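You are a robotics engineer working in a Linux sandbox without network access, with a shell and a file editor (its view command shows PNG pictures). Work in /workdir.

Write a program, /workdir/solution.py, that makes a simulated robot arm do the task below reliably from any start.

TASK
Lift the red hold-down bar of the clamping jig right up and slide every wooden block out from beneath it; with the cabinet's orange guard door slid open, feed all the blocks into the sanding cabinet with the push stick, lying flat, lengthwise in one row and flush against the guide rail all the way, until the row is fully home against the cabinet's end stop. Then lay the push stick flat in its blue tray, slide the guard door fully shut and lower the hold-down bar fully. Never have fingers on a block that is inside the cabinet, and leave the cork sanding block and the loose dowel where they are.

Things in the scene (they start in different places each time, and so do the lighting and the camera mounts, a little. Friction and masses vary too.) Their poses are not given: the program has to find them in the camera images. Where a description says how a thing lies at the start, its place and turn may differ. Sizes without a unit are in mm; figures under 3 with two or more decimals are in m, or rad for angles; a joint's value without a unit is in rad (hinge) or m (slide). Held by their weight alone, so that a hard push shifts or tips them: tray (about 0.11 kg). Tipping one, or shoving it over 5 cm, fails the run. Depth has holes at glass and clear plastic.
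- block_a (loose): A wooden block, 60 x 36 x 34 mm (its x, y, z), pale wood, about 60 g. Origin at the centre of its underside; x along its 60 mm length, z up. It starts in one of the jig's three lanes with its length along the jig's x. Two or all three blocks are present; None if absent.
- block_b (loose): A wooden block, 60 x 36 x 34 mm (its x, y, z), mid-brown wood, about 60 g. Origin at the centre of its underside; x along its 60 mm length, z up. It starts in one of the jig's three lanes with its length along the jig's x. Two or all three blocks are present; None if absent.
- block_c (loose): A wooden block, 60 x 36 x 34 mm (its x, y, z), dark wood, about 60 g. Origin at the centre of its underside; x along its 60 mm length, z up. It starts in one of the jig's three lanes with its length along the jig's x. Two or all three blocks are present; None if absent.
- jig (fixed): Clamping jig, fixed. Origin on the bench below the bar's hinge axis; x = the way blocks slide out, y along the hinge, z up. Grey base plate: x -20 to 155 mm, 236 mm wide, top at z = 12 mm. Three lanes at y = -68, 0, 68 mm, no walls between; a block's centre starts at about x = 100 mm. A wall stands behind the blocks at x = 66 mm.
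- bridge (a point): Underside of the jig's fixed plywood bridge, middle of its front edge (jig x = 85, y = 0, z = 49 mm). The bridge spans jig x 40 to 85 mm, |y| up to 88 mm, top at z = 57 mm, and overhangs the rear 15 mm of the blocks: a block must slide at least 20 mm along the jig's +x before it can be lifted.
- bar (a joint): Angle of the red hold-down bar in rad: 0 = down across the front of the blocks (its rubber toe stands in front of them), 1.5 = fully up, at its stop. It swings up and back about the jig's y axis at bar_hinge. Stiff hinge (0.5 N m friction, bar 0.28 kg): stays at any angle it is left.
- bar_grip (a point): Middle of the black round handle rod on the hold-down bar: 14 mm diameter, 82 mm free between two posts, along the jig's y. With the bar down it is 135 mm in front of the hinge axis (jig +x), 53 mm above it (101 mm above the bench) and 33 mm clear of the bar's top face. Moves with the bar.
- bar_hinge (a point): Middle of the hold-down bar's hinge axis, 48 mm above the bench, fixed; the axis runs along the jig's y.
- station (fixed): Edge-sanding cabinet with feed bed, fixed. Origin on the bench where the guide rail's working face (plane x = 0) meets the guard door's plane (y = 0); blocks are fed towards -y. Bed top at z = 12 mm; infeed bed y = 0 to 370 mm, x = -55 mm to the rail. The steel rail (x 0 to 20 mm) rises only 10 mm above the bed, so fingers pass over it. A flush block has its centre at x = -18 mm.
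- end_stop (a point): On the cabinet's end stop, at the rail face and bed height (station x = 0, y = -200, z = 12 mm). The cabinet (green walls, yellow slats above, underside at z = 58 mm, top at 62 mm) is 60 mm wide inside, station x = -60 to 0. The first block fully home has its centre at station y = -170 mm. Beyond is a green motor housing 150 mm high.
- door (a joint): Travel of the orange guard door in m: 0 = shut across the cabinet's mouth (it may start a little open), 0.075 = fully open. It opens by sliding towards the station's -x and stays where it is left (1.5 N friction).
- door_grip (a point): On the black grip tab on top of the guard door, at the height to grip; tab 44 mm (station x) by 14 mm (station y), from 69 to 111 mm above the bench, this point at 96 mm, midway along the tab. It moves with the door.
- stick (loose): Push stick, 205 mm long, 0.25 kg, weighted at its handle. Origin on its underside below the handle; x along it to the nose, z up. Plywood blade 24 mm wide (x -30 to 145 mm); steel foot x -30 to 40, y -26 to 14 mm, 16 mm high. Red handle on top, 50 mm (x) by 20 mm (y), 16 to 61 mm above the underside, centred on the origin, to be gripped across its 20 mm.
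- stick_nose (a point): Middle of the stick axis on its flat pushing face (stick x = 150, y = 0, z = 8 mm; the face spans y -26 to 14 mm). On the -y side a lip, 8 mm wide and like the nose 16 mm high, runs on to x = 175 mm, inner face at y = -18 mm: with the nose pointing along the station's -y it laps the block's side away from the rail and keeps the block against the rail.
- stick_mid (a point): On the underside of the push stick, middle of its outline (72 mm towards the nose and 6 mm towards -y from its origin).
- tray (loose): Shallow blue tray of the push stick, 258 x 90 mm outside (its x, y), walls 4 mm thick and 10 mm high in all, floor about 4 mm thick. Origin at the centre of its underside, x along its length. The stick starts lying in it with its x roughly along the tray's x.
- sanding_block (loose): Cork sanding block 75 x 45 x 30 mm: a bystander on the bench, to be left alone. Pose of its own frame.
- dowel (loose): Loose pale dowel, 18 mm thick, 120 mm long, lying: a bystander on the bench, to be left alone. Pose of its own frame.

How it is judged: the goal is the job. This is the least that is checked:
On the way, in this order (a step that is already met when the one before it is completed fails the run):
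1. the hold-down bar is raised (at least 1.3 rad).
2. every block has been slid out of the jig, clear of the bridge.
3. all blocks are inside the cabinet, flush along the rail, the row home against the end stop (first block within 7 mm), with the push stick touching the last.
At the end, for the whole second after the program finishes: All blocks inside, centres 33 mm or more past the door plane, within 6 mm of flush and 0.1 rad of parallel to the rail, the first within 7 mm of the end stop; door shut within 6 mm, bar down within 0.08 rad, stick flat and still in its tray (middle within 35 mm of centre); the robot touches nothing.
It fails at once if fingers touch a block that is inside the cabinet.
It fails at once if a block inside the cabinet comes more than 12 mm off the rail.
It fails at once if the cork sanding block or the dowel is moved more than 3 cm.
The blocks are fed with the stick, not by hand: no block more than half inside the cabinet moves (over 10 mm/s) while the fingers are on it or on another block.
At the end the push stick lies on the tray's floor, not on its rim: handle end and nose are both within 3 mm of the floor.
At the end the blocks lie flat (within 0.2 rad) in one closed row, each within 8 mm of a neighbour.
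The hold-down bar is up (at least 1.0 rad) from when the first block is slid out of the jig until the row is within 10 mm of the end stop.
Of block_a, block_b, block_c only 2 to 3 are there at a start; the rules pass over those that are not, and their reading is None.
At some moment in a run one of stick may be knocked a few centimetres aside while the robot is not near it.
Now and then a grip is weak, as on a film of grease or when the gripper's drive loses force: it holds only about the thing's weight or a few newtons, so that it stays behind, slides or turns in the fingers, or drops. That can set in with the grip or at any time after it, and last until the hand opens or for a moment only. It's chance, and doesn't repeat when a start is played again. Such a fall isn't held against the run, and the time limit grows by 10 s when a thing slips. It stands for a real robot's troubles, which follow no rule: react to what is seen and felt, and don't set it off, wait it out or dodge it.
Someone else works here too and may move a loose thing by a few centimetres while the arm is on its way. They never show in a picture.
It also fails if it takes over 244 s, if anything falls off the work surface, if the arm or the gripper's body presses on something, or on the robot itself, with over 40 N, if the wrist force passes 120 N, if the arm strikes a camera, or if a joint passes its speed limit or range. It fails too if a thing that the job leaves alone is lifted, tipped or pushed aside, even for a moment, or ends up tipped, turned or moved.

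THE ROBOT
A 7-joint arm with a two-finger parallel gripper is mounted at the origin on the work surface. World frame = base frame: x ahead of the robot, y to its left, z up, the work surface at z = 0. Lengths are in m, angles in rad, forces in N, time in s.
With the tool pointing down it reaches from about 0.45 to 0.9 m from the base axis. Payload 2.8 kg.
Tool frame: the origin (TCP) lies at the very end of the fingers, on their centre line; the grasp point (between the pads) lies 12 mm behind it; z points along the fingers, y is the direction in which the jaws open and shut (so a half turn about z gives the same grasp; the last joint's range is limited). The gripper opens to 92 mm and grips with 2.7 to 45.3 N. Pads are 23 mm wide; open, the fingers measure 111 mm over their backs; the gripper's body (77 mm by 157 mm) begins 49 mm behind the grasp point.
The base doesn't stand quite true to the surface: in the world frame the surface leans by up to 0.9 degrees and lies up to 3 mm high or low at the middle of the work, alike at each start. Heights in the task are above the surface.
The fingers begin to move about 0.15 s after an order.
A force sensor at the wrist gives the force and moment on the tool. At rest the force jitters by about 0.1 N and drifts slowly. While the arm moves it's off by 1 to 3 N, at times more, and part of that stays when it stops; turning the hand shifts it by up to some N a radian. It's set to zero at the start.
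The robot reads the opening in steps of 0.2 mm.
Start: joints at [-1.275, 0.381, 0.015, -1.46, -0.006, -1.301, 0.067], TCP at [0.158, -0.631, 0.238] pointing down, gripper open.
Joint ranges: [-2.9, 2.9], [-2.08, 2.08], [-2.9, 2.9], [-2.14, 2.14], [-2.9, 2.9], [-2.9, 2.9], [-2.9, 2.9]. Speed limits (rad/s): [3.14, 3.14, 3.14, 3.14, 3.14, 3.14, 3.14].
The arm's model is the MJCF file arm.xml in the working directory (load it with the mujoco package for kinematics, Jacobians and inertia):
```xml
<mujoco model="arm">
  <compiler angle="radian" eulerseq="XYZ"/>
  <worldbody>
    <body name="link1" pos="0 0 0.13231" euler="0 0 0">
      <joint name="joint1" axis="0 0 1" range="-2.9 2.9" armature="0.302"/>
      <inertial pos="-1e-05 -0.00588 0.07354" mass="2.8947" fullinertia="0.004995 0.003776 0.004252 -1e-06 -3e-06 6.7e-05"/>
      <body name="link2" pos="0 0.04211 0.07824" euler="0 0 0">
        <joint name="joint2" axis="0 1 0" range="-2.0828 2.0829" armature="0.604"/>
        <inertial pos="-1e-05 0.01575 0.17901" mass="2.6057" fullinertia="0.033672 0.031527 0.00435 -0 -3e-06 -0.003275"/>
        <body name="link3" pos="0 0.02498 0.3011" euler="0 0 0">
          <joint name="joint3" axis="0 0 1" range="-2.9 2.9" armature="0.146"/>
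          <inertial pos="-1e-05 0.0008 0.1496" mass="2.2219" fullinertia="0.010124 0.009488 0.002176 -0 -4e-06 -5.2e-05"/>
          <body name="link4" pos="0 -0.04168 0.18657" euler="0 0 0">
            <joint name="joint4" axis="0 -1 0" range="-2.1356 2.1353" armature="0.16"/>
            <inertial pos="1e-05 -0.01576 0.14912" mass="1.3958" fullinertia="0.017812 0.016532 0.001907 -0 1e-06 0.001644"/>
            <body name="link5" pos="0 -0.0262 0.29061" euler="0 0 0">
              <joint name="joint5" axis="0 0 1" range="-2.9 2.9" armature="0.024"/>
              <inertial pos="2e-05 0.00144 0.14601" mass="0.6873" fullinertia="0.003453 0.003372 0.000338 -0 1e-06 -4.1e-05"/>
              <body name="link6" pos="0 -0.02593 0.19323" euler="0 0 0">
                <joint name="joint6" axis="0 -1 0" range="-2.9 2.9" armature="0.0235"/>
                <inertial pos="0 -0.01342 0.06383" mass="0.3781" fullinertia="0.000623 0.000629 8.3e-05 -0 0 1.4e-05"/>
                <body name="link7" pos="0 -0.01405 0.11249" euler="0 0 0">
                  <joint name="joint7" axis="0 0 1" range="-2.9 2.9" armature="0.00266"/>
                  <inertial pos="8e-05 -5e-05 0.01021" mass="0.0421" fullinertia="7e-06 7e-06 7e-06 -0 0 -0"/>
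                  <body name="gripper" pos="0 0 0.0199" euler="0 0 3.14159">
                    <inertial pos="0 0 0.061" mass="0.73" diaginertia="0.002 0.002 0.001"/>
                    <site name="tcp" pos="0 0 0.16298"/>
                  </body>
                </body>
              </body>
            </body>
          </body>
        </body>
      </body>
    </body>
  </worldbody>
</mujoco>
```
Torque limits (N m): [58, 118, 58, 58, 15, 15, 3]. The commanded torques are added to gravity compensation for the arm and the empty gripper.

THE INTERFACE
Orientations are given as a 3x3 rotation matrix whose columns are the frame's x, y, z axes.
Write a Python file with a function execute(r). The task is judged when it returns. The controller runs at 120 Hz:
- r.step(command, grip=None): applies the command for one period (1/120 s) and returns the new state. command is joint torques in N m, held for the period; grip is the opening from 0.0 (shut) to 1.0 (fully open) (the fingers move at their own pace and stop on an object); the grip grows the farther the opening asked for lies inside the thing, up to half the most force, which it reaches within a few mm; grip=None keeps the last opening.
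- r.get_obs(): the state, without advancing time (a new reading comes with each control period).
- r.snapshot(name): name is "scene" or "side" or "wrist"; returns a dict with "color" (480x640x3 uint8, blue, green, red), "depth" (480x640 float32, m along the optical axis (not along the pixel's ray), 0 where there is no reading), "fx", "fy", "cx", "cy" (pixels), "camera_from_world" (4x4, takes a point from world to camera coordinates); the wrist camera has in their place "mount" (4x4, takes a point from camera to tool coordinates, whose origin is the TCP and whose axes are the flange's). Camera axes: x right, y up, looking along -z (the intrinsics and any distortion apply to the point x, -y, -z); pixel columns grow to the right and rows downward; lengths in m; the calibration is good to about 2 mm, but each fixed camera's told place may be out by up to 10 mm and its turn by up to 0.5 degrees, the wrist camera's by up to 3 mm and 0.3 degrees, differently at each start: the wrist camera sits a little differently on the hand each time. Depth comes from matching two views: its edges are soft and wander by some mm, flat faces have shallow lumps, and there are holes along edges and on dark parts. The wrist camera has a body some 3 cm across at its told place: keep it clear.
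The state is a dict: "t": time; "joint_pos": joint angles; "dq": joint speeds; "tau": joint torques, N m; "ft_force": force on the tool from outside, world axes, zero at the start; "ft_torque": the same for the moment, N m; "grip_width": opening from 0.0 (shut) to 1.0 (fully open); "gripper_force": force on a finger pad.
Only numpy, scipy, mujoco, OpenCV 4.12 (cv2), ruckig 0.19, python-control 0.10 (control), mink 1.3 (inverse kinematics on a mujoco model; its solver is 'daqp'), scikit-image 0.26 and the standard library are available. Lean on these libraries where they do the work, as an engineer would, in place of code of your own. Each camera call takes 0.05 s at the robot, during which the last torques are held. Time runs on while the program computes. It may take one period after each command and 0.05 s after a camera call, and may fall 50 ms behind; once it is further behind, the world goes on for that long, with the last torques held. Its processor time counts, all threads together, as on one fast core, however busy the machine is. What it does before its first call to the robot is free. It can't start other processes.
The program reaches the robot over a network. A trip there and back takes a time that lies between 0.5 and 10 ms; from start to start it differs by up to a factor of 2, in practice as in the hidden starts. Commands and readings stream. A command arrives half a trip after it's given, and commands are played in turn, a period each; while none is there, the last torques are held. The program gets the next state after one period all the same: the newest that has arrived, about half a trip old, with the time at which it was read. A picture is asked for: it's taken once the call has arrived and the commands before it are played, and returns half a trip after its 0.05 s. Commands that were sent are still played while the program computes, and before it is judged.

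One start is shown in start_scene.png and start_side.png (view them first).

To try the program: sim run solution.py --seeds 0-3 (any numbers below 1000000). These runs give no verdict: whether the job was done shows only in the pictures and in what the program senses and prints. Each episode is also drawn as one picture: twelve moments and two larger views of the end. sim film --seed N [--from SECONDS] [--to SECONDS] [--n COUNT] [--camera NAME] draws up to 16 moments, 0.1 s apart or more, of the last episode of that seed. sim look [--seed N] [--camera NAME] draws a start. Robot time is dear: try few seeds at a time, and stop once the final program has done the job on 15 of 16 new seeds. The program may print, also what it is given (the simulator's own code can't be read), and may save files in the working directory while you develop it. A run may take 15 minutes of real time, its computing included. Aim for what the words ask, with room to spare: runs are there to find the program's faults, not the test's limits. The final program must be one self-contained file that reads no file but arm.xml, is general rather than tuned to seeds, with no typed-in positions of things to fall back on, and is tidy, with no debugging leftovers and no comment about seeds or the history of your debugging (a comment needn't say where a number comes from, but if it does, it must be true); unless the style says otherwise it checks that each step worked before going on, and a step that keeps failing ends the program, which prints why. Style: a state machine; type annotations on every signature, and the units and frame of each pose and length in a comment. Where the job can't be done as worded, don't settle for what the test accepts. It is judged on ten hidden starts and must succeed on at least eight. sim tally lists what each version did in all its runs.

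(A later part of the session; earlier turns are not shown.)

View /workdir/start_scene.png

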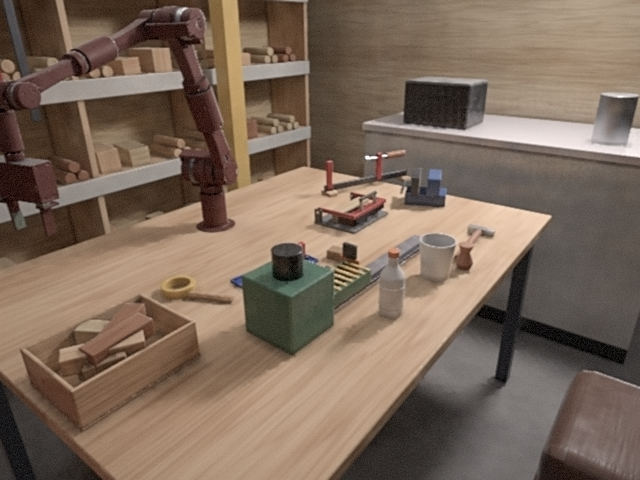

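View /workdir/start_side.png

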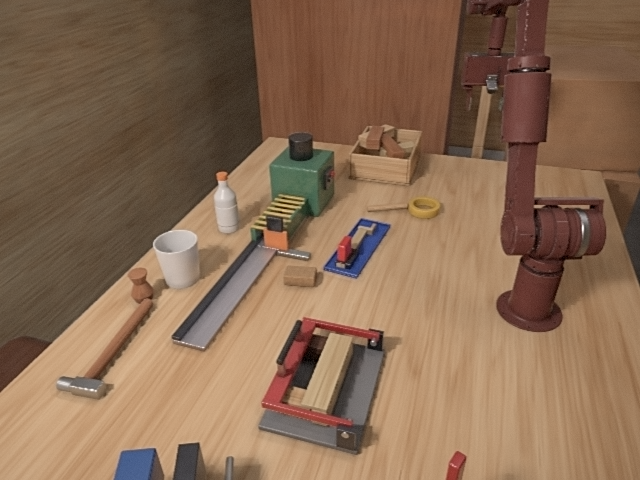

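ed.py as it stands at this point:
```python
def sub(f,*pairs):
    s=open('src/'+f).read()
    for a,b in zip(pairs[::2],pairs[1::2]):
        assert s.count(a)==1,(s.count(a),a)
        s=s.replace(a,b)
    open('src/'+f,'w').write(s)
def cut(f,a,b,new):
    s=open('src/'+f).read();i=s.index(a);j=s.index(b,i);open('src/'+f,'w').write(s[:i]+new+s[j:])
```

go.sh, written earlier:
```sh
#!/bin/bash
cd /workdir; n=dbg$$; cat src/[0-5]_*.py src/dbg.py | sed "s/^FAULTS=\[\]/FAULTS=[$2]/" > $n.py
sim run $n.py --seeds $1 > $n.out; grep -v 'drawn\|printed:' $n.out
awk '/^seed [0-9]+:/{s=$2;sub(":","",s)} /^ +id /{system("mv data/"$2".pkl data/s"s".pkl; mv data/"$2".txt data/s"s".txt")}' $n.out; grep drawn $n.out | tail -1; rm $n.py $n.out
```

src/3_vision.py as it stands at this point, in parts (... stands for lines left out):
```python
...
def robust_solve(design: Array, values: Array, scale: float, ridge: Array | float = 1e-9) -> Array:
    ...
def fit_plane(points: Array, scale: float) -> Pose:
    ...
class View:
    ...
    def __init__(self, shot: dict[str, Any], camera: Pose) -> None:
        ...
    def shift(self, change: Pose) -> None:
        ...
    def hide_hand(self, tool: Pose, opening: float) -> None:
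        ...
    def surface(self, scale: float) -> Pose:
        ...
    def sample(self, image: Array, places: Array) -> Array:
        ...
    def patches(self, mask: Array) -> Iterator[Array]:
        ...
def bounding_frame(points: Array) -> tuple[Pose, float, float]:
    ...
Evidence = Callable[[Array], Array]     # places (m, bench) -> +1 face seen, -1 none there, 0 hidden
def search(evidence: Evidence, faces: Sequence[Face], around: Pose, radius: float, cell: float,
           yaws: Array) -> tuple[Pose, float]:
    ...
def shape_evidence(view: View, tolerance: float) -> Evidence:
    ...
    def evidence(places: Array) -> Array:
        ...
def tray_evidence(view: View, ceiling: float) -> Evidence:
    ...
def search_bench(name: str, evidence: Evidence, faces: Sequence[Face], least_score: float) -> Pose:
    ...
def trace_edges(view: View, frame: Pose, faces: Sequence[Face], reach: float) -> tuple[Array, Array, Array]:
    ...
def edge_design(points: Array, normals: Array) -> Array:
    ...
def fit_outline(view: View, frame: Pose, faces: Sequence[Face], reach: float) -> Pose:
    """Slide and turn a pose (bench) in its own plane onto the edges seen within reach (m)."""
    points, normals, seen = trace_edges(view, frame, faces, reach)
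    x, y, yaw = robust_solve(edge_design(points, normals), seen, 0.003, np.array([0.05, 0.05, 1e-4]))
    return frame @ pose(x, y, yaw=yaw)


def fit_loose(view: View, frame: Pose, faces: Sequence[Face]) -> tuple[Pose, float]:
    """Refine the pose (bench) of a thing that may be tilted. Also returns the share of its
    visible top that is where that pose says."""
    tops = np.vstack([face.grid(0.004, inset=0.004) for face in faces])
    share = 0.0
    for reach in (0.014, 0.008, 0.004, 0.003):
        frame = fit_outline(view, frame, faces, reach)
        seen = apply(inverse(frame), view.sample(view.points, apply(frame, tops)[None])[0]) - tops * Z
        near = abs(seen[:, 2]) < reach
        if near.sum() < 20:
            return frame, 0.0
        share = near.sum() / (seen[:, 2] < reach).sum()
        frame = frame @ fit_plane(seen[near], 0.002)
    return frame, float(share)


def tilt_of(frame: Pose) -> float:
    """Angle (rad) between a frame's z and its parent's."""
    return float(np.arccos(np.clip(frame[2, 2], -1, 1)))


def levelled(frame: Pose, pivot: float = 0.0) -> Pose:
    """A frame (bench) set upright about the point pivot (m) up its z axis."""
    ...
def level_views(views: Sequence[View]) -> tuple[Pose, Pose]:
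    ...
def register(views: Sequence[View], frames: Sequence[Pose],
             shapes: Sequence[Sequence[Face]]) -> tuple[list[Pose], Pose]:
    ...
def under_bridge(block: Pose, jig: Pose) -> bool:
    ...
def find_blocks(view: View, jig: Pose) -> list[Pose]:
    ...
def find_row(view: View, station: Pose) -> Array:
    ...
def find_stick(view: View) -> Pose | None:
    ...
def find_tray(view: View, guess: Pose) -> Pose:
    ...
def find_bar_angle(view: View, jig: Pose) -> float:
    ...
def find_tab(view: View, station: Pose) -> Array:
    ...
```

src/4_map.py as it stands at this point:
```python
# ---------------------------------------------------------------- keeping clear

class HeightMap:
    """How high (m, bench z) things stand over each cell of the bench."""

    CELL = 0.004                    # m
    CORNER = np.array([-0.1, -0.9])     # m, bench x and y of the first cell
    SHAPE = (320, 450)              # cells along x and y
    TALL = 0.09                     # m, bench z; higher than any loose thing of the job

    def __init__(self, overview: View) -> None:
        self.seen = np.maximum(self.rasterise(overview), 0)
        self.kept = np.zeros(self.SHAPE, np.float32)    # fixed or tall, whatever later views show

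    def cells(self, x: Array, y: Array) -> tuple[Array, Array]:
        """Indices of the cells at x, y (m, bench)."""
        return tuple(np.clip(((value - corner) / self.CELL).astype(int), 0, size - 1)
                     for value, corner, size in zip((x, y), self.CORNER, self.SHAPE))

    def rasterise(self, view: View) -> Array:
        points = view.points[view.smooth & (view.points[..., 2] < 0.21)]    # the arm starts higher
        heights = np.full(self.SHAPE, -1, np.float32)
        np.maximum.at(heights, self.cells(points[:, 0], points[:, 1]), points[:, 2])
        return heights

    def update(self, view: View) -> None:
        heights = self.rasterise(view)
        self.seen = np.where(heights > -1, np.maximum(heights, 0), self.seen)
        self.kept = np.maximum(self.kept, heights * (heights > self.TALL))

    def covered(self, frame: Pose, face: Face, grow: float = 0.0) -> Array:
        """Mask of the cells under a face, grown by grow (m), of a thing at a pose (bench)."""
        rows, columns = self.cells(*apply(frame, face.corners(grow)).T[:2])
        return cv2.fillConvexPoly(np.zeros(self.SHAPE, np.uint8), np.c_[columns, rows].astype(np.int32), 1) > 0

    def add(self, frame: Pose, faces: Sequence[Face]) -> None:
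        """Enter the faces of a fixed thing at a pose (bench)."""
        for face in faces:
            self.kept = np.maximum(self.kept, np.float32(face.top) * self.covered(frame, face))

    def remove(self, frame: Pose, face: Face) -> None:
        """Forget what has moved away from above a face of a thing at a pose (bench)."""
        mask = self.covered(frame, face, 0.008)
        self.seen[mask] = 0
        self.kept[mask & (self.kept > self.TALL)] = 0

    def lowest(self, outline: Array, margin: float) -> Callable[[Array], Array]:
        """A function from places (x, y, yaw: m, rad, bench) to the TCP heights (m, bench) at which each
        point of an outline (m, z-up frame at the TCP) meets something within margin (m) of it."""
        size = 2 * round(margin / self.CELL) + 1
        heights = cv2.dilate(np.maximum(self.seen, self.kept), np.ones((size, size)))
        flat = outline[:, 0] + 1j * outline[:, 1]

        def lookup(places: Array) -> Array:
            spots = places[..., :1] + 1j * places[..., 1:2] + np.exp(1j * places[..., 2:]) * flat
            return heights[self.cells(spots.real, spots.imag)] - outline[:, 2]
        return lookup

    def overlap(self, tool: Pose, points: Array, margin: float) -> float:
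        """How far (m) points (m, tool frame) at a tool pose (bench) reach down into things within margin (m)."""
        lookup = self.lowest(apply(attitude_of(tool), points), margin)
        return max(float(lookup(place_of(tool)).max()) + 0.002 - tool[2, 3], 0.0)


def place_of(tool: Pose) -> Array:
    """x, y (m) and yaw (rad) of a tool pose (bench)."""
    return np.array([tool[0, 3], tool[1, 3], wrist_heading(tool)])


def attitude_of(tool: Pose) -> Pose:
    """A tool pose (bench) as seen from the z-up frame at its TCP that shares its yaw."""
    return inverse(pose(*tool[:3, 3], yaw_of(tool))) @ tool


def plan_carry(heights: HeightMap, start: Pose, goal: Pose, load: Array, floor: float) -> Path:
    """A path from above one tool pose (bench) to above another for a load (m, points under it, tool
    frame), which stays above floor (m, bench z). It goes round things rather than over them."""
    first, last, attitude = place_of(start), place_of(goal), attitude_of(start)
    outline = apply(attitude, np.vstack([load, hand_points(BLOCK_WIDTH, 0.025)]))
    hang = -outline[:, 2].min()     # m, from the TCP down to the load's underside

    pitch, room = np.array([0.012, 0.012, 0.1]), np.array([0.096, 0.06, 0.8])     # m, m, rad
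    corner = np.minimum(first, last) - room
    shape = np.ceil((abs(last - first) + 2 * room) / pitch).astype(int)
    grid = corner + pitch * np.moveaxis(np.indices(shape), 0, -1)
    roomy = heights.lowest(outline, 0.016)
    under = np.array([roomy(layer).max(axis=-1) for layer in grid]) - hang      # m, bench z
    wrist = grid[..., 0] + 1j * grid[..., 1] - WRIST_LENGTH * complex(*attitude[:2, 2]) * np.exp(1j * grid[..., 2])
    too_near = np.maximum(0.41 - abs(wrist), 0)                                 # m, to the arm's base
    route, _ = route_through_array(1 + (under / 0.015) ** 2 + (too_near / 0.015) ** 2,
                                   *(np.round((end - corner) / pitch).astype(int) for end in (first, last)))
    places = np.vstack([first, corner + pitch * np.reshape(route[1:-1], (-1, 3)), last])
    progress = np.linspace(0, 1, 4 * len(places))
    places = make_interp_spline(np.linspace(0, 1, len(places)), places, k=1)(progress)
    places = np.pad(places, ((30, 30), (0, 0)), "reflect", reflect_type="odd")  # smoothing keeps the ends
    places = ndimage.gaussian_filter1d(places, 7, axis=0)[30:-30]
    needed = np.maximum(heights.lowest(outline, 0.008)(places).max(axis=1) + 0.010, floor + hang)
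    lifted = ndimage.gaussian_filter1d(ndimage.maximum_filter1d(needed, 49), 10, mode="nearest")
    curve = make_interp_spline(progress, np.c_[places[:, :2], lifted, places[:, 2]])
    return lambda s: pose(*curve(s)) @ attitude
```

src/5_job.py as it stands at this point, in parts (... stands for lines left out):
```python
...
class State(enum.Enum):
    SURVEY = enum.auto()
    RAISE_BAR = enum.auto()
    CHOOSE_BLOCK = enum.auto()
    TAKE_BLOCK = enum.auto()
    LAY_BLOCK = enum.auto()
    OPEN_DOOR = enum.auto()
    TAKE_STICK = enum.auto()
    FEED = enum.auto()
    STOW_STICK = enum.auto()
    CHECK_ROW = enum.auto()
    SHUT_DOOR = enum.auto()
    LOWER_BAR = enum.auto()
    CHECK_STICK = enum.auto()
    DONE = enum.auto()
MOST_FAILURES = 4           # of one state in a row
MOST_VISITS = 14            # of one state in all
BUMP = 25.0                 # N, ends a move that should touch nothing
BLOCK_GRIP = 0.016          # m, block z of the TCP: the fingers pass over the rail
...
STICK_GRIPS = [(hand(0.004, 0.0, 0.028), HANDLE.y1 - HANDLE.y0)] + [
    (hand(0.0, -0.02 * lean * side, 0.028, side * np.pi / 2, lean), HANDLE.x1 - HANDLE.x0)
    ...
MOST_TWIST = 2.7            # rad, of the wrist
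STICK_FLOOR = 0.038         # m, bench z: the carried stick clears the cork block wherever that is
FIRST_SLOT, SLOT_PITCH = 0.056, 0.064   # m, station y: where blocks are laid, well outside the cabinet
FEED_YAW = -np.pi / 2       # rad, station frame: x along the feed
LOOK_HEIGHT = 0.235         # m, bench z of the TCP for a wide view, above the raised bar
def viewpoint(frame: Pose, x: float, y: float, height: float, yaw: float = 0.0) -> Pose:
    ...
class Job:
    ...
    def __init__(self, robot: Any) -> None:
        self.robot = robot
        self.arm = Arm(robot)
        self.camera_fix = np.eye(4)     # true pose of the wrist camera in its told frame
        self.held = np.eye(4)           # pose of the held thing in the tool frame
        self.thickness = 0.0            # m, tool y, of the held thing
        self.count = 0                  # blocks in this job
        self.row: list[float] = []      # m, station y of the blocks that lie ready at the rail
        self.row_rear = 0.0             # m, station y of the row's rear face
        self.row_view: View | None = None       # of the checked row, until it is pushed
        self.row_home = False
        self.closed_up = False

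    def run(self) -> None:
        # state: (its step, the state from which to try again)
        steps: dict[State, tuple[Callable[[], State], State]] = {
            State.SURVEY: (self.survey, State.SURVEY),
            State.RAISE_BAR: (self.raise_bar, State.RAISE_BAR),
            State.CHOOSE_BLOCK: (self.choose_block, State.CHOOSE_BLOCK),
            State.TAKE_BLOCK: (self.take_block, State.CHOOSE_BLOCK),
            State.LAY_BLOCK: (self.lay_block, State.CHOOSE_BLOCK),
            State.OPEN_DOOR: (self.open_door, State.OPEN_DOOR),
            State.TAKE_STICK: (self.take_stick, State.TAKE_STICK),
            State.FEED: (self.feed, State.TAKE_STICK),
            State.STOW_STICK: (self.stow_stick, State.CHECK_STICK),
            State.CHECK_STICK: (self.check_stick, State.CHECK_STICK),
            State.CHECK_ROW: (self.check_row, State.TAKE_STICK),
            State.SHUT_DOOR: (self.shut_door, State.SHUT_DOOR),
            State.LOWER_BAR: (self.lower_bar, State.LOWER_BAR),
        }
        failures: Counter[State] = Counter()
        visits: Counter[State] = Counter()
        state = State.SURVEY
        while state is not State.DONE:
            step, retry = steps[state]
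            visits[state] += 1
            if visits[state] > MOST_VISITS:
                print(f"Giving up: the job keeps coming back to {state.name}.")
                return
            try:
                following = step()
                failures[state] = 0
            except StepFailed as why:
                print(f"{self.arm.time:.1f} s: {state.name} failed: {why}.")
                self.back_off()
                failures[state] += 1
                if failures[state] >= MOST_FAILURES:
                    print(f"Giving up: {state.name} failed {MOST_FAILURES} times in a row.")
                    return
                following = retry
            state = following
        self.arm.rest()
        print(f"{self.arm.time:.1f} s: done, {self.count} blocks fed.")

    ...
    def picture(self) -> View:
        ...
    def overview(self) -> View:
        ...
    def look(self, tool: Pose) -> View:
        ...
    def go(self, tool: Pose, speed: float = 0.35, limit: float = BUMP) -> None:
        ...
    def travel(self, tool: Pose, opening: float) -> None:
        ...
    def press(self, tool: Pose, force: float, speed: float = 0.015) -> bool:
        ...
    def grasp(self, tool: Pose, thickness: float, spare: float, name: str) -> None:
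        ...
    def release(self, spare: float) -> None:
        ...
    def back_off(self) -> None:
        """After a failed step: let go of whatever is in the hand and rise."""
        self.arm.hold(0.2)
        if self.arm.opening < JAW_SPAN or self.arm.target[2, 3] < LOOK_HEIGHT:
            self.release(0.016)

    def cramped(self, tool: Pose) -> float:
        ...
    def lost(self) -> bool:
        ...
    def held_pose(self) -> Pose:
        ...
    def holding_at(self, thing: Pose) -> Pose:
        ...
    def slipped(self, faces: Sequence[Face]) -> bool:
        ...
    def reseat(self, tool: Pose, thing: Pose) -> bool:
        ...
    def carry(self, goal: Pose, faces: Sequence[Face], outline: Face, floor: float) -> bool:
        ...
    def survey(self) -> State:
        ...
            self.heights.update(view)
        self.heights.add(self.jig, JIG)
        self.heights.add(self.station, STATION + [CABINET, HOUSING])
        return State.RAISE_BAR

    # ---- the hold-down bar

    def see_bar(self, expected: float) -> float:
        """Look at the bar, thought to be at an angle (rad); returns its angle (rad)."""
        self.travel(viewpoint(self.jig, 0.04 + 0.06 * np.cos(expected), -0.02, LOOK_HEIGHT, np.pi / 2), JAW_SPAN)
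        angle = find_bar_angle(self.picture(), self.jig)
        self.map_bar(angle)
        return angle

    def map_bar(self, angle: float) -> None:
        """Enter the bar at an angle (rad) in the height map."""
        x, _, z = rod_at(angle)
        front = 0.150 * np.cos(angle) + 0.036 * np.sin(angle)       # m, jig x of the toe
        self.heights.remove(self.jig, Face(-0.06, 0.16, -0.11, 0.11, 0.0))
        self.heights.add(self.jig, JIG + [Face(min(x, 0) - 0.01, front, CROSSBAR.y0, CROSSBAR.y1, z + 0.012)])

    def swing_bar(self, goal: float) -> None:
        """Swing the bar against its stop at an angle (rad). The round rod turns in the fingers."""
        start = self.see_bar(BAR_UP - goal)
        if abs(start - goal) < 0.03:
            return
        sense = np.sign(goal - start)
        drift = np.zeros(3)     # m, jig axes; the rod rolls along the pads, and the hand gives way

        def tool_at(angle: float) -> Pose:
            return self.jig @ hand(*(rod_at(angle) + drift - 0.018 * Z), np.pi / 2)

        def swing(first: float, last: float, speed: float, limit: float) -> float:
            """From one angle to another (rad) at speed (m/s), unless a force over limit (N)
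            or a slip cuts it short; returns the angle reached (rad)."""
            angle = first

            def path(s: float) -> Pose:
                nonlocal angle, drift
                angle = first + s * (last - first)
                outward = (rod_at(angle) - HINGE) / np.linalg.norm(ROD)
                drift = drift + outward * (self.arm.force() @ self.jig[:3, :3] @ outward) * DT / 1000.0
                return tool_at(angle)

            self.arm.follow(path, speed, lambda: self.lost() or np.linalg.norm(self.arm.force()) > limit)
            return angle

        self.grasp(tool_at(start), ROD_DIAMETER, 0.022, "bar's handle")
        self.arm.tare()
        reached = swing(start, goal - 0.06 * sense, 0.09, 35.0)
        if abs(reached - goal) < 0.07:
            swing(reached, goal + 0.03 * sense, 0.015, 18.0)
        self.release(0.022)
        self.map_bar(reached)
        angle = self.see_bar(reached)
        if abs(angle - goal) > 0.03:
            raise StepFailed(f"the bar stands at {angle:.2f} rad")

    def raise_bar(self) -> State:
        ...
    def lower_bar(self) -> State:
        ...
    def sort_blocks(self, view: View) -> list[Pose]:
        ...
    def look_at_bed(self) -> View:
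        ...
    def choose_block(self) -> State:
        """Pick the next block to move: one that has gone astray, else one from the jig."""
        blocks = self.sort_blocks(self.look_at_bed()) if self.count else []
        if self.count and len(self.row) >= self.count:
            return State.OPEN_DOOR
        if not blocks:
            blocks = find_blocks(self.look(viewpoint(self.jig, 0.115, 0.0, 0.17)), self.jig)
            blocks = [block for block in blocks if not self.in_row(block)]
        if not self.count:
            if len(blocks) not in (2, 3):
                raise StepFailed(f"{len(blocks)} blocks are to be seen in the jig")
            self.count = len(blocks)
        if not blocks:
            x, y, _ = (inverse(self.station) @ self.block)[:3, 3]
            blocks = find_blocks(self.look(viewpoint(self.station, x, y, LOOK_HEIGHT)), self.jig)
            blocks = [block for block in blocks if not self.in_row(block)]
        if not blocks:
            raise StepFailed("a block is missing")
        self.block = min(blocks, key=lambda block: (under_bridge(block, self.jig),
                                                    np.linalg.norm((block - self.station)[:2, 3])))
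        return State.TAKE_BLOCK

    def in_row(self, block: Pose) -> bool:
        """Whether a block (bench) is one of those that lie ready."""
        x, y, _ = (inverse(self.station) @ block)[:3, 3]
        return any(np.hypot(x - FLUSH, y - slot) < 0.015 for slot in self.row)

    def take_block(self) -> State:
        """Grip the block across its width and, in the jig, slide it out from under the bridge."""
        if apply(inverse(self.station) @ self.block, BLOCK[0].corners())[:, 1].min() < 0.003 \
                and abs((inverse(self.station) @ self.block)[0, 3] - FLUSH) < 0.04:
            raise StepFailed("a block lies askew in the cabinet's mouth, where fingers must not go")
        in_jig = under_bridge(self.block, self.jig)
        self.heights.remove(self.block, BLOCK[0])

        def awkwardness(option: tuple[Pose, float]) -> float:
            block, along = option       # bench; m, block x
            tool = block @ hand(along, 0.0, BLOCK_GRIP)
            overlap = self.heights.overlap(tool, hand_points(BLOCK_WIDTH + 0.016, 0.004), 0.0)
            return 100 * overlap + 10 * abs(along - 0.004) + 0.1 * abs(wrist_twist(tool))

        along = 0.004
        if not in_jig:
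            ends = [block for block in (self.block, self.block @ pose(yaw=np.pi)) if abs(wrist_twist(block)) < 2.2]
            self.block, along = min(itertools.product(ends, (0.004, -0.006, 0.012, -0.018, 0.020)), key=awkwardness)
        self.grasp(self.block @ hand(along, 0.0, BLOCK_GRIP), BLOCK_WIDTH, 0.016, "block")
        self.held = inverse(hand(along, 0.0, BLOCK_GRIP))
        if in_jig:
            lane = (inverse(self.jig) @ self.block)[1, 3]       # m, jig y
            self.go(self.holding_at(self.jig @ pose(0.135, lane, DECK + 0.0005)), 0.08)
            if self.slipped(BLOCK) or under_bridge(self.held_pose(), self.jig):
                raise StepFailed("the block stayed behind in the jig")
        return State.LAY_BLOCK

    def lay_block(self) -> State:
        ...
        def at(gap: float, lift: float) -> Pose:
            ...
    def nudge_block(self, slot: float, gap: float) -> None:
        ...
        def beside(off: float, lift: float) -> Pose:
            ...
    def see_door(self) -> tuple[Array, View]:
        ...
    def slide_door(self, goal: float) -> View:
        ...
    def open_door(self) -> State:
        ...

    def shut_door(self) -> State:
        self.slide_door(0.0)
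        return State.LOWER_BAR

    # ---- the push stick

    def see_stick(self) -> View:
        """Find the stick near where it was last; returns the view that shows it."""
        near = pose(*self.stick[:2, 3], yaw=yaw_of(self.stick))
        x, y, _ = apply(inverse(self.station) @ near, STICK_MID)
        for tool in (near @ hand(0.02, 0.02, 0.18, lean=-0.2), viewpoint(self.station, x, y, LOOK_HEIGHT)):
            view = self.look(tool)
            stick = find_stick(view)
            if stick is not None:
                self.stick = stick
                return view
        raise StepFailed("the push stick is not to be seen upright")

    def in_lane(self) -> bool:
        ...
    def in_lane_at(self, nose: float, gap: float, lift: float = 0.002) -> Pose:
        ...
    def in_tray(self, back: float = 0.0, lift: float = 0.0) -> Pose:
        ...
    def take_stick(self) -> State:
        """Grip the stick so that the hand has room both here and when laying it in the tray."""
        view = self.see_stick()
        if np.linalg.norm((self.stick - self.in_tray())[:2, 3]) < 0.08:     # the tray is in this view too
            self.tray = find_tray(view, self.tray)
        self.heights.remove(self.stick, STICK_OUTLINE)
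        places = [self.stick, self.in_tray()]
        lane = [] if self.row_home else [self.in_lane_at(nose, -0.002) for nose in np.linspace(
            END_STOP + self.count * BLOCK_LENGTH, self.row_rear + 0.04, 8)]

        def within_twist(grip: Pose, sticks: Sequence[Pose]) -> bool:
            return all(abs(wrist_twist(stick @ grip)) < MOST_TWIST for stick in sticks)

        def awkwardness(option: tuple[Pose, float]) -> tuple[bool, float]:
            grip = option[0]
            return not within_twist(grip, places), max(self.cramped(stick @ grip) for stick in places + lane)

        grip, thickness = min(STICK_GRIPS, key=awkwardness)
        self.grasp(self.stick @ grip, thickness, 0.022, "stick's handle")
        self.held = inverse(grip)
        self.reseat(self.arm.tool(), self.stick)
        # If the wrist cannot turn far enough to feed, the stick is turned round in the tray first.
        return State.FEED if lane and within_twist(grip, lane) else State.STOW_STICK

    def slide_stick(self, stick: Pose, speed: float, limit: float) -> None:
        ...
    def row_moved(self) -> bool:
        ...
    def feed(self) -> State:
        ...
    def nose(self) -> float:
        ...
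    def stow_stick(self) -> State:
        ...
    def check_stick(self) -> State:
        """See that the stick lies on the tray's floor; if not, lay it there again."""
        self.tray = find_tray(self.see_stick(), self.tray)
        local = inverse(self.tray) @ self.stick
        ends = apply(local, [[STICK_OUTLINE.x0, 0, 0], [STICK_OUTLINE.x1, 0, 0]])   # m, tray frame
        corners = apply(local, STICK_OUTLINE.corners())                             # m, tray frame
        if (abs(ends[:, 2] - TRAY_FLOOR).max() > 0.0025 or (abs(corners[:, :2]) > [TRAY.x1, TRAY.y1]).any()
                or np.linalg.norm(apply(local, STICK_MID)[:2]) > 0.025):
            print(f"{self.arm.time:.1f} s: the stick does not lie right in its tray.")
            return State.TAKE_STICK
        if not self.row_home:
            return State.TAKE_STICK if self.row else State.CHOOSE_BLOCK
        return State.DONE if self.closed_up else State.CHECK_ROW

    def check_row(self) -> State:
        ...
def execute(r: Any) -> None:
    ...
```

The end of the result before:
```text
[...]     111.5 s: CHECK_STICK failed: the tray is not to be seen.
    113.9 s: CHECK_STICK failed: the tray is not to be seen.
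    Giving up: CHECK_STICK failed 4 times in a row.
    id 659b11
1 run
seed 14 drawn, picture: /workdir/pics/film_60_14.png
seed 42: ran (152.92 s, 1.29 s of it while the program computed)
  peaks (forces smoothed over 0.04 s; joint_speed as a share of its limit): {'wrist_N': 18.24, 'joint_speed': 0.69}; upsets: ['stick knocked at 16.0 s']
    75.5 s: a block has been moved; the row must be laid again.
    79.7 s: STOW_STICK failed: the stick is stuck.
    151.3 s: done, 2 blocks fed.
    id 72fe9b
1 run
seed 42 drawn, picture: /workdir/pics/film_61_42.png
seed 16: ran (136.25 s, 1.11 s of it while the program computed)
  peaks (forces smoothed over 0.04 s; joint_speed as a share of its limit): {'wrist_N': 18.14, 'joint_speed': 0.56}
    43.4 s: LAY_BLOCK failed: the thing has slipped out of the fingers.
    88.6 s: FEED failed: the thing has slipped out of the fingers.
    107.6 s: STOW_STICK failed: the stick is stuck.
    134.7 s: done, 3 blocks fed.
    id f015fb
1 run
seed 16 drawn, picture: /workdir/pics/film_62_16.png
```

```bash
cd /workdir; for s in 13 14 42 16; do echo "#### $s"; grep -v search data/s$s.txt | grep -A9 INJECT; done
```

```text
#### 13
13.3 INJECT ('raise_bar', 0.09, 0.7, 0.5)
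19.5 see_bar 1.504
19.5 == choose_block
22.1 find_blocks J[101.5 -67.4  12.    1.6   0. ] J[100.1  66.6  12.   -0.6   0. ] J[99.6 -1.3 12.  -0.   0. ]
22.1 == take_block
25.1 grasp w 36.1 f 22.6 F[-0.3  0.3  0.7]
25.9 slipped False [-4.1 -0.  15.7] pitch -0.1 at [-119.7  250.7   12.5   -3.8    0.2]
25.9 == lay_block
26.0 plan_carry [529.1 203.5  40.   -1.3] [578.4 110.7  39.8 -44.5] [618.8  20.7  39.2 -87.5]
26.6 slipped False [-4.2 -0.  15.7] pitch -0.1 at [-119.5  250.6   24.4   -3.8    0.1]
26.6 INJECT ('lay_block', 0.22, 1.0, 0.5)
28.6 slipped True [-4.8 -0.  27. ] pitch -0.0 at [-32.9  67.4  12.4 -90.    0.2]
30.0 press False F[-1.7  0.3  0.2] tool [-18.3  51.7  41.5 -90.1 179.6] held [-18.5  56.6  14.5 -90.1   0.4]
30.7 press True F[-0.6  0.7  4.4] tool [-18.6  52.3  39.5 -90.  179.9] held [-18.5  57.3  12.5 -90.    0.1]
32.1 == choose_block
34.0 find_blocks [-18.3  58.   12.3  91.    0. ]
35.4 find_blocks J[99.8 66.6 12.  -0.4  0. ] J[99.5 -1.1 12.  -0.1  0. ]
35.4 == take_block
38.0 grasp w 36.1 f 22.6 F[ 0.1 -0.1  0.4]
39.0 slipped False [-4.3 -0.  15.6] pitch 0.1 at [-115.6  315.9   12.6   -3.6    0.1]
--
63.8 INJECT ('open_door', 0.08, 0.3, 3)
65.6 press False F[-0.1 -0.   0.3] tool [-108.9    0.1   84.1   -0.2  179.9] held [-112.3    0.1   68.4   -0.2    0.1]
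68.3 see_door [-81.    0.7]
68.3 FAIL the door stands 51 mm open
69.7 == open_door
70.5 see_door [-81.3   0.5]
73.0 grasp w 13.9 f 22.7 F[0.7 1.9 0.3]
74.4 press False F[ 6.8 -0.6 -2. ] tool [-105.7   -0.1   84.2   -0.1  179.5] held [-109.    -0.1   68.4   -0.1    0.5]
77.2 see_door [-106.1    0.5]
77.2 find_blocks [-18.2 188.5  12.1  89.7   0. ] [-18.3 123.7  12.3  90.6   0. ] [-18.4  58.   12.1  90.7   0. ]
--
82.2 INJECT ('feed', 0.22, 2, 0.5)
85.0 FAIL the thing dropped
86.7 == take_stick
87.7 find_stick [571.7 217.6   0.1 -91.8   0. ] tray [-430.1  174.1    0.1   -7.8    0. ]
89.9 grasp w 20.0 f 22.6 F[-0.1  0.2  0.6]
89.9 == feed
89.9 plan_carry [571.7 213.8  66.2 -91.8] [563.1 303.8  66.2 -87.7] [609.8 361.6  66.2 -87.5]
90.7 slipped False [-3.6 -0.  27.9] pitch -0.0 at [-72.  262.5  38.1 -94.3   0.1]
92.3 slipped False [-3.6 -0.  28. ] pitch -0.0 at [-28.1 409.   38.  -89.8   0.1]
99.0 press True F[-1.3  7.   2.8] tool [-17.9 125.5  42.1 -90.1 179.6] held [-17.9 129.4  14.2 -90.1   0.4]
--
101.9 INJECT ('stow_stick', 0.22, 1.5, 0.5)
104.2 FAIL the thing dropped
105.8 == check_stick
106.8 find_stick [404.8  74.9   0.1 -99.8   0. ] tray [-305.6   -6.8    0.1  -15.8    0. ]
106.8 find_tray [ 443.5 -228.4    0.   -84.     0. ]
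106.8 == take_stick
107.9 find_stick [404.6  74.6   0.1 -99.8   0. ] tray [-305.3   -7.1    0.1  -15.8    0. ]
110.2 grasp w 20.0 f 22.6 F[0.3 0.5 0.2]
110.2 == stow_stick
110.2 plan_carry [404.3  71.   66.1 -99.9] [416.3 -24.9  66.1 -89.1] [ 437.7 -114.9   66.1  -84. ]
#### 14
27.0 INJECT ('lay_block', 0.22, 0.7, 0.5)
28.5 FAIL the thing dropped
30.0 == choose_block
31.7 find_blocks [-104.   182.5    0.1  126.5    0. ]
31.7 == take_block
34.2 grasp w 36.1 f 22.6 F[-0.3  0.1  0.7]
34.2 == lay_block
34.2 plan_carry [574.3 128.9  39.2 -52.2] [601.7  69.1  39.3 -73. ] [644.2  15.1  39.4 -88.7]
35.0 slipped False [-4.5 -0.  16.2] pitch 0.0 at [-104.   183.    22.9  -53.6    0. ]
36.5 slipped False [-4.4 -0.  16.2] pitch 0.0 at [-33.6  69.6  23.  -89.9   0.1]
--
88.6 INJECT ('feed', 0.06, 2.5, 5)
94.3 press False F[ 0.5  0.3 -0.1] tool [-17.8 117.9  42.4 -90.  180. ] held [-17.8 122.   14.1 -90.    0. ]
94.7 slipped True [-9.2 -0.  33.6] pitch 0.3 at [-17.7 127.1   8.8 -90.    0.3]
94.7 FAIL the stick shifted in the fingers
96.2 == take_stick
97.2 find_stick False
99.2 find_stick [657.6 166.1  11.9 -89.    0. ] tray [-411.1  192.1   11.9    3.5    0. ]
102.8 grasp w 20.0 f 22.6 F[-0.4  0.2  0.5]
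102.8 == stow_stick
102.9 plan_carry [657.4 162.3  66.3 -88.9] [434.2 110.   69.6 -81.6] [ 458.7 -123.4   66.2  -92.5]
102.9 INJECT ('stow_stick', 0.15, 0.4, 2)
103.6 slipped True [-3.7 -0.  54.2] pitch -0.0 at [-17.1 214.3  12.1 -90.5   0.1]
104.1 press False F[0.  0.1 0.5] tool [-17.3 210.7  66.5 -90.3 180. ] held [-17.3 214.4  12.3 -90.3   0. ]
104.1 FAIL the thing shifted in the fingers as it was lifted
105.6 == check_stick
106.6 find_stick [657.5 165.9  12.1 -89.3   0. ] tray [-410.9  192.    12.1    3.2    0. ]
106.6 FAIL the tray is not to be seen
108.2 == check_stick
109.1 find_stick [657.9 165.7  12.1 -89.3   0. ] tray [-410.8  192.4   12.1    3.2    0. ]
109.1 FAIL the tray is not to be seen
#### 42
26.8 INJECT ('lay_block', 0.22, 1.3, 0.5)
29.0 slipped True [-3.8 -0.  27.6] pitch 0.2 at [-33.9  68.7  11.9 -89.9   0.2]
30.4 press False F[-1.7  0.5  0.3] tool [-18.   52.8  42.2 -90.1 179.7] held [-18.2  56.5  14.6 -90.1   0.3]
31.3 press False F[-0.4  0.6  3.4] tool [-18.2  53.2  39.5 -90.  179.9] held [-18.2  56.9  11.9 -90.    0.1]
32.7 == choose_block
34.6 find_blocks [-18.3  57.7  11.9  90.6   0. ]
36.0 find_blocks J[101.6   1.6  12.    2.1   0. ]
36.0 == take_block
38.6 grasp w 36.1 f 22.4 F[ 0.2 -0.   0.4]
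39.5 slipped False [-3.8 -0.  16.1] pitch 0.0 at [-184.7  282.5   12.2    0.7    0.2]
--
75.9 INJECT ('stow_stick', 0.22, 3.0, 0.5)
79.0 slipped False [ 0.7 -0.  28.1] pitch 0.0 at [-278.1   -8.1   38.2  -79.5    0.2]
79.3 find_tray [ 401.2 -159.2    0.   -82.5    0. ]
79.7 FAIL the stick is stuck
81.4 == check_stick
83.3 find_stick [397.7 -74.4   4.  -82.6   0. ] tray [-84.5   7.6   4.   -0.1   0. ]
83.3 find_tray [ 400.4 -161.3    0.   -82.5    0. ]
83.3 == choose_block
85.3 find_blocks [-18.2  57.4  11.9  90.6   0. ] [-35.4 129.1  12.  102.    0. ]
85.3 == take_block
#### 16
40.7 INJECT ('lay_block', 0.22, 1.5, 0.5)
43.4 FAIL the thing has slipped out of the fingers
45.0 == choose_block
46.9 find_blocks [-18.   57.6  12.2  90.    0. ] [-34.4 159.5  12.1  91.6   0. ]
46.9 == take_block
49.8 grasp w 36.1 f 22.6 F[-0.2  0.3  0. ]
49.8 == lay_block
49.9 plan_carry [611.7  41.1  39.1 -86.4] [612.1  27.9  39.1 -87.3] [612.6  15.   39.1 -88. ]
50.5 slipped False [-3.5 -0.  16. ] pitch -0.1 at [-34.2 158.6  23.2 -88.4   0.1]
51.3 slipped False [-3.6 -0.  16. ] pitch 0.1 at [-33.5 132.8  23.3 -90.1   0.1]
--
84.6 INJECT ('feed', 0.22, 3.2, 0.5)
88.6 FAIL the thing has slipped out of the fingers
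90.3 == take_stick
91.2 find_stick [607.9 295.3   5.1 -89.1   9.9] tray [-499.9  225.7    5.1   -3.6    9.9]
93.5 grasp w 20.0 f 22.6 F[-0.1 -0.3  0.4]
93.5 == feed
93.5 plan_carry [608.1 291.5  66.2 -89.2] [608.5 290.   66.2 -88.6] [608.9 288.5  66.2 -88. ]
94.4 slipped False [-3.7 -0.  27.9] pitch 0.1 at [-29.1 410.2  38.3 -91.1   0. ]
95.0 slipped False [-3.5 -0.  28. ] pitch 0.1 at [-28.8 406.6  37.6 -89.9   0.1]
101.5 press True F[-0.5  7.   1.9] tool [-17.9 126.3  42.2 -90.1 179.6] held [-17.8 130.   14.3 -90.1   0.4]
--
104.4 INJECT ('stow_stick', 0.22, 2.3, 0.5)
106.9 slipped False [-3.7 -0.  27.7] pitch 0.1 at [-232.1   19.5   38.2  -87.4    0.2]
107.1 find_tray [ 420.8 -217.8    0.   -85.5    0. ]
107.6 FAIL the stick is stuck
109.2 == check_stick
110.7 find_stick [ 420.5 -128.5    3.9  -85.1    0. ] tray [-89.1   6.7   3.9   0.4   0. ]
110.7 find_tray [ 422.  -220.7    0.   -85.5    0. ]
110.7 == check_row
112.7 see_door [-105.    -0.3]
112.7 find_row [-35.7  -1.1] [-193.4  -20.6]
```

```bash
cd /workdir; python - <<'E'
from ed import *
cut('3_vision.py',"def fit_loose","def tilt_of",'''def fit_loose(view: View, frame: Pose, faces: Sequence[Face]) -> tuple[Pose, float]:
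    """Refine the pose (bench) of a thing that may be tilted. Also returns the share of its
    visible top that is where that pose says, or 0 unless its first face is seen there."""
    grids = [face.grid(0.004, inset=0.004) for face in faces]
    tops = np.vstack(grids)     # m, thing's frame
    share = 0.0
    for reach in (0.014, 0.008, 0.004, 0.003):      # m
        frame = fit_outline(view, frame, faces, reach)
        seen = apply(inverse(frame), view.sample(view.points, apply(frame, tops)[None])[0]) - tops * Z
        near = abs(seen[:, 2]) < reach
        if near.sum() < 20 or near[:len(grids[0])].sum() < 12:
            return frame, 0.0
        share = near.sum() / (seen[:, 2] < reach).sum()
        frame = frame @ fit_plane(seen[near], 0.002)
    return frame, float(share)


''')
sub('4_map.py',"    route, _ = route_through_array(1 + (under / 0.015) ** 2 + (too_near / 0.015) ** 2,\n                                   *(np.round",
'''    nearby = np.minimum(ndimage.maximum_filter(under, (7, 7, 1)), 0.03)         # m, bench z; for a wide berth
    cost = 1 + (under / 0.015) ** 2 + (nearby / 0.025) ** 2 + (too_near / 0.015) ** 2
    route, _ = route_through_array(cost, *(np.round''')
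sub('5_job.py',"(self.check_stick, State.CHECK_STICK)","(self.check_stick, State.TAKE_STICK)",
"self.arm.opening < JAW_SPAN or self.arm.target[2, 3] < LOOK_HEIGHT","self.arm.opening < JAW_SPAN or self.arm.target[2, 3] < HOUSING.top",
'''    def see_bar(self, expected: float) -> float:
        """Look at the bar, thought to be at an angle (rad); returns its angle (rad)."""''','''    def see_bar(self) -> float:
        """Look at the bar; returns its angle (rad)."""''',"np.cos(expected)","np.cos(self.bar)",
'''        """Enter the bar at an angle (rad) in the height map."""
''','''        """Note the bar's angle (rad), and enter the bar in the height map."""
        self.bar = angle
''',"self.see_bar(BAR_UP - goal)","self.see_bar()","self.see_bar(reached)","self.see_bar()",
"        self.count = 0 ","        self.bar = 0.0                  # rad, as last seen or felt\n        self.count = 0 ",
'''        view = self.see_stick()
        if np.linalg.norm((self.stick - self.in_tray())[:2, 3]) < 0.08:     # the tray is in this view too
            self.tray = find_tray(view, self.tray)
''',"        self.see_stick()\n","        self.tray = find_tray(self.see_stick(), self.tray)\n","        self.see_stick()\n",
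'''    def see_stick(self) -> View:
        """Find the stick near where it was last; returns the view that shows it."""''','''    def see_stick(self) -> None:
        """Find the stick near where it was last, and the tray if that is in the same view."""''',
'''                self.stick = stick
                return view
''','''                self.stick = stick
                if np.linalg.norm(apply(inverse(self.tray) @ stick, STICK_MID)) < 0.09:     # m
                    self.tray = find_tray(view, self.tray)
                return
''','''            print(f"{self.arm.time:.1f} s: the stick does not lie right in its tray.")
            return State.TAKE_STICK
''','''            raise StepFailed("the stick does not lie flat in its tray")
''',"tray's floor; if not, lay it there again.","tray's floor, near its middle.")
cut('5_job.py',"        blocks = self.sort_blocks(self.look_at_bed()) if","    def take_block",'''        blocks = self.sort_blocks(self.look_at_bed()) if self.count else []
        if self.count and len(self.row) >= self.count:
            return State.OPEN_DOOR
        if not blocks:
            blocks = self.blocks_to_move(viewpoint(self.jig, 0.115, 0.0, 0.17))
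            counted = len(self.row) + len(blocks)
            if not self.count and counted not in (2, 3):
                raise StepFailed(f"{counted} blocks are to be seen in the jig")
            self.count = max(self.count, counted)
        if not blocks:
            x, y, _ = (inverse(self.station) @ self.block)[:3, 3]       # m, station frame
            blocks = self.blocks_to_move(viewpoint(self.station, x, y, LOOK_HEIGHT))
        if not blocks:
            raise StepFailed("a block is missing")
        self.block = min(blocks, key=lambda block: (under_bridge(block, self.jig),
                                                    np.linalg.norm((block - self.station)[:2, 3])))
        return State.TAKE_BLOCK

    def blocks_to_move(self, tool: Pose) -> list[Pose]:
        """The blocks (bench) seen from a tool pose (bench), except those that lie ready."""
        ready = [apply(self.station, [FLUSH, y, DECK]) for y in self.row]       # m, bench
        return [block for block in find_blocks(self.look(tool), self.jig)
                if all(np.linalg.norm(block[:3, 3] - place) > 0.015 for place in ready)]

''')
sub('5_job.py','''        if apply(inverse(self.station) @ self.block, BLOCK[0].corners())[:, 1].min() < 0.003 \\
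                and abs((inverse(self.station) @ self.block)[0, 3] - FLUSH) < 0.04:
''','''        x, y, _ = apply(inverse(self.station) @ self.block, BLOCK[0].corners()).T     # m, station frame
        if y.min() < 0.0 and CABINET.x0 < x.mean() < CABINET.x1:
''')
E
./go.sh 14 "('feed',.06,2.9,1.2),('stow_stick',.15,.4,1),('lower_bar',.09,1.2,2)" > a2 2>&1 &
./go.sh 23 "('raise_bar',.09,1.2,2),('feed',.06,1.0,1),('feed',.012,.3,1.5),('shut_door',.08,.5,2),('stow_stick',.22,1.,1)" > a1 2>&1 &
./go.sh 39 "('lay_block',.22,.9,1),('feed',.22,2.5,1),('stow_stick',.15,.2,1)" > a3 2>&1 &
./go.sh 12 "('lay_block',.22,.4,1),('feed',.22,1.8,1),('stow_stick',.22,1.6,1)" > a4 2>&1 &
wait; cat a1 a2 a3 a4
```

```text
seed 23: ran (151.72 s, 1.49 s of it while the program computed)
  peaks (forces smoothed over 0.04 s; joint_speed as a share of its limit): {'wrist_N': 18.33, 'joint_speed': 0.74}; upsets: ['stick knocked at 31.7 s']
    87.1 s: FEED failed: the stick slipped out.
    97.3 s: FEED failed: the stick shifted in the fingers.
    106.8 s: STOW_STICK failed: the thing has slipped out of the fingers.
    109.3 s: CHECK_STICK failed: the stick does not lie flat in its tray.
    128.8 s: SHUT_DOOR failed: the door stands 29 mm open.
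    150.1 s: done, 3 blocks fed.
    id a8eea0
1 run
seed 23 drawn, picture: /workdir/pics/film_63_23.png
seed 14: ran (137.65 s, 1.22 s of it while the program computed)
  peaks (forces smoothed over 0.04 s; joint_speed as a share of its limit): {'wrist_N': 14.03, 'joint_speed': 0.48}; upsets: ['stick knocked at 18.7 s']
    88.0 s: FEED failed: the thing has slipped out of the fingers.
    97.5 s: STOW_STICK failed: the stick shifted in the fingers.
    100.2 s: CHECK_STICK failed: the stick does not lie flat in its tray.
    136.2 s: done, 3 blocks fed.
    id 659b11
1 run
seed 14 drawn, picture: /workdir/pics/film_64_14.png
seed 39: ran (128.61 s, 1.07 s of it while the program computed)
  peaks (forces smoothed over 0.04 s; joint_speed as a share of its limit): {'wrist_N': 16.11, 'joint_speed': 0.58}
    29.0 s: LAY_BLOCK failed: the thing dropped.
    75.9 s: FEED failed: the thing dropped.
    127.1 s: done, 2 blocks fed.
    id b5b426
1 run
seed 39 drawn, picture: /workdir/pics/film_65_39.png
seed 12: ran (125.35 s, 1.24 s of it while the program computed)
  peaks (forces smoothed over 0.04 s; joint_speed as a share of its limit): {'wrist_N': 18.2, 'joint_speed': 0.65}; upsets: ['stick knocked at 9.8 s']
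    64.7 s: FEED failed: the thing has slipped out of the fingers.
    84.0 s: STOW_STICK failed: the thing dropped.
    87.5 s: CHECK_STICK failed: the stick does not lie flat in its tray.
    123.8 s: done, 2 blocks fed.
    id e28a41
1 run
seed 12 drawn, picture: /workdir/pics/film_66_12.png
```

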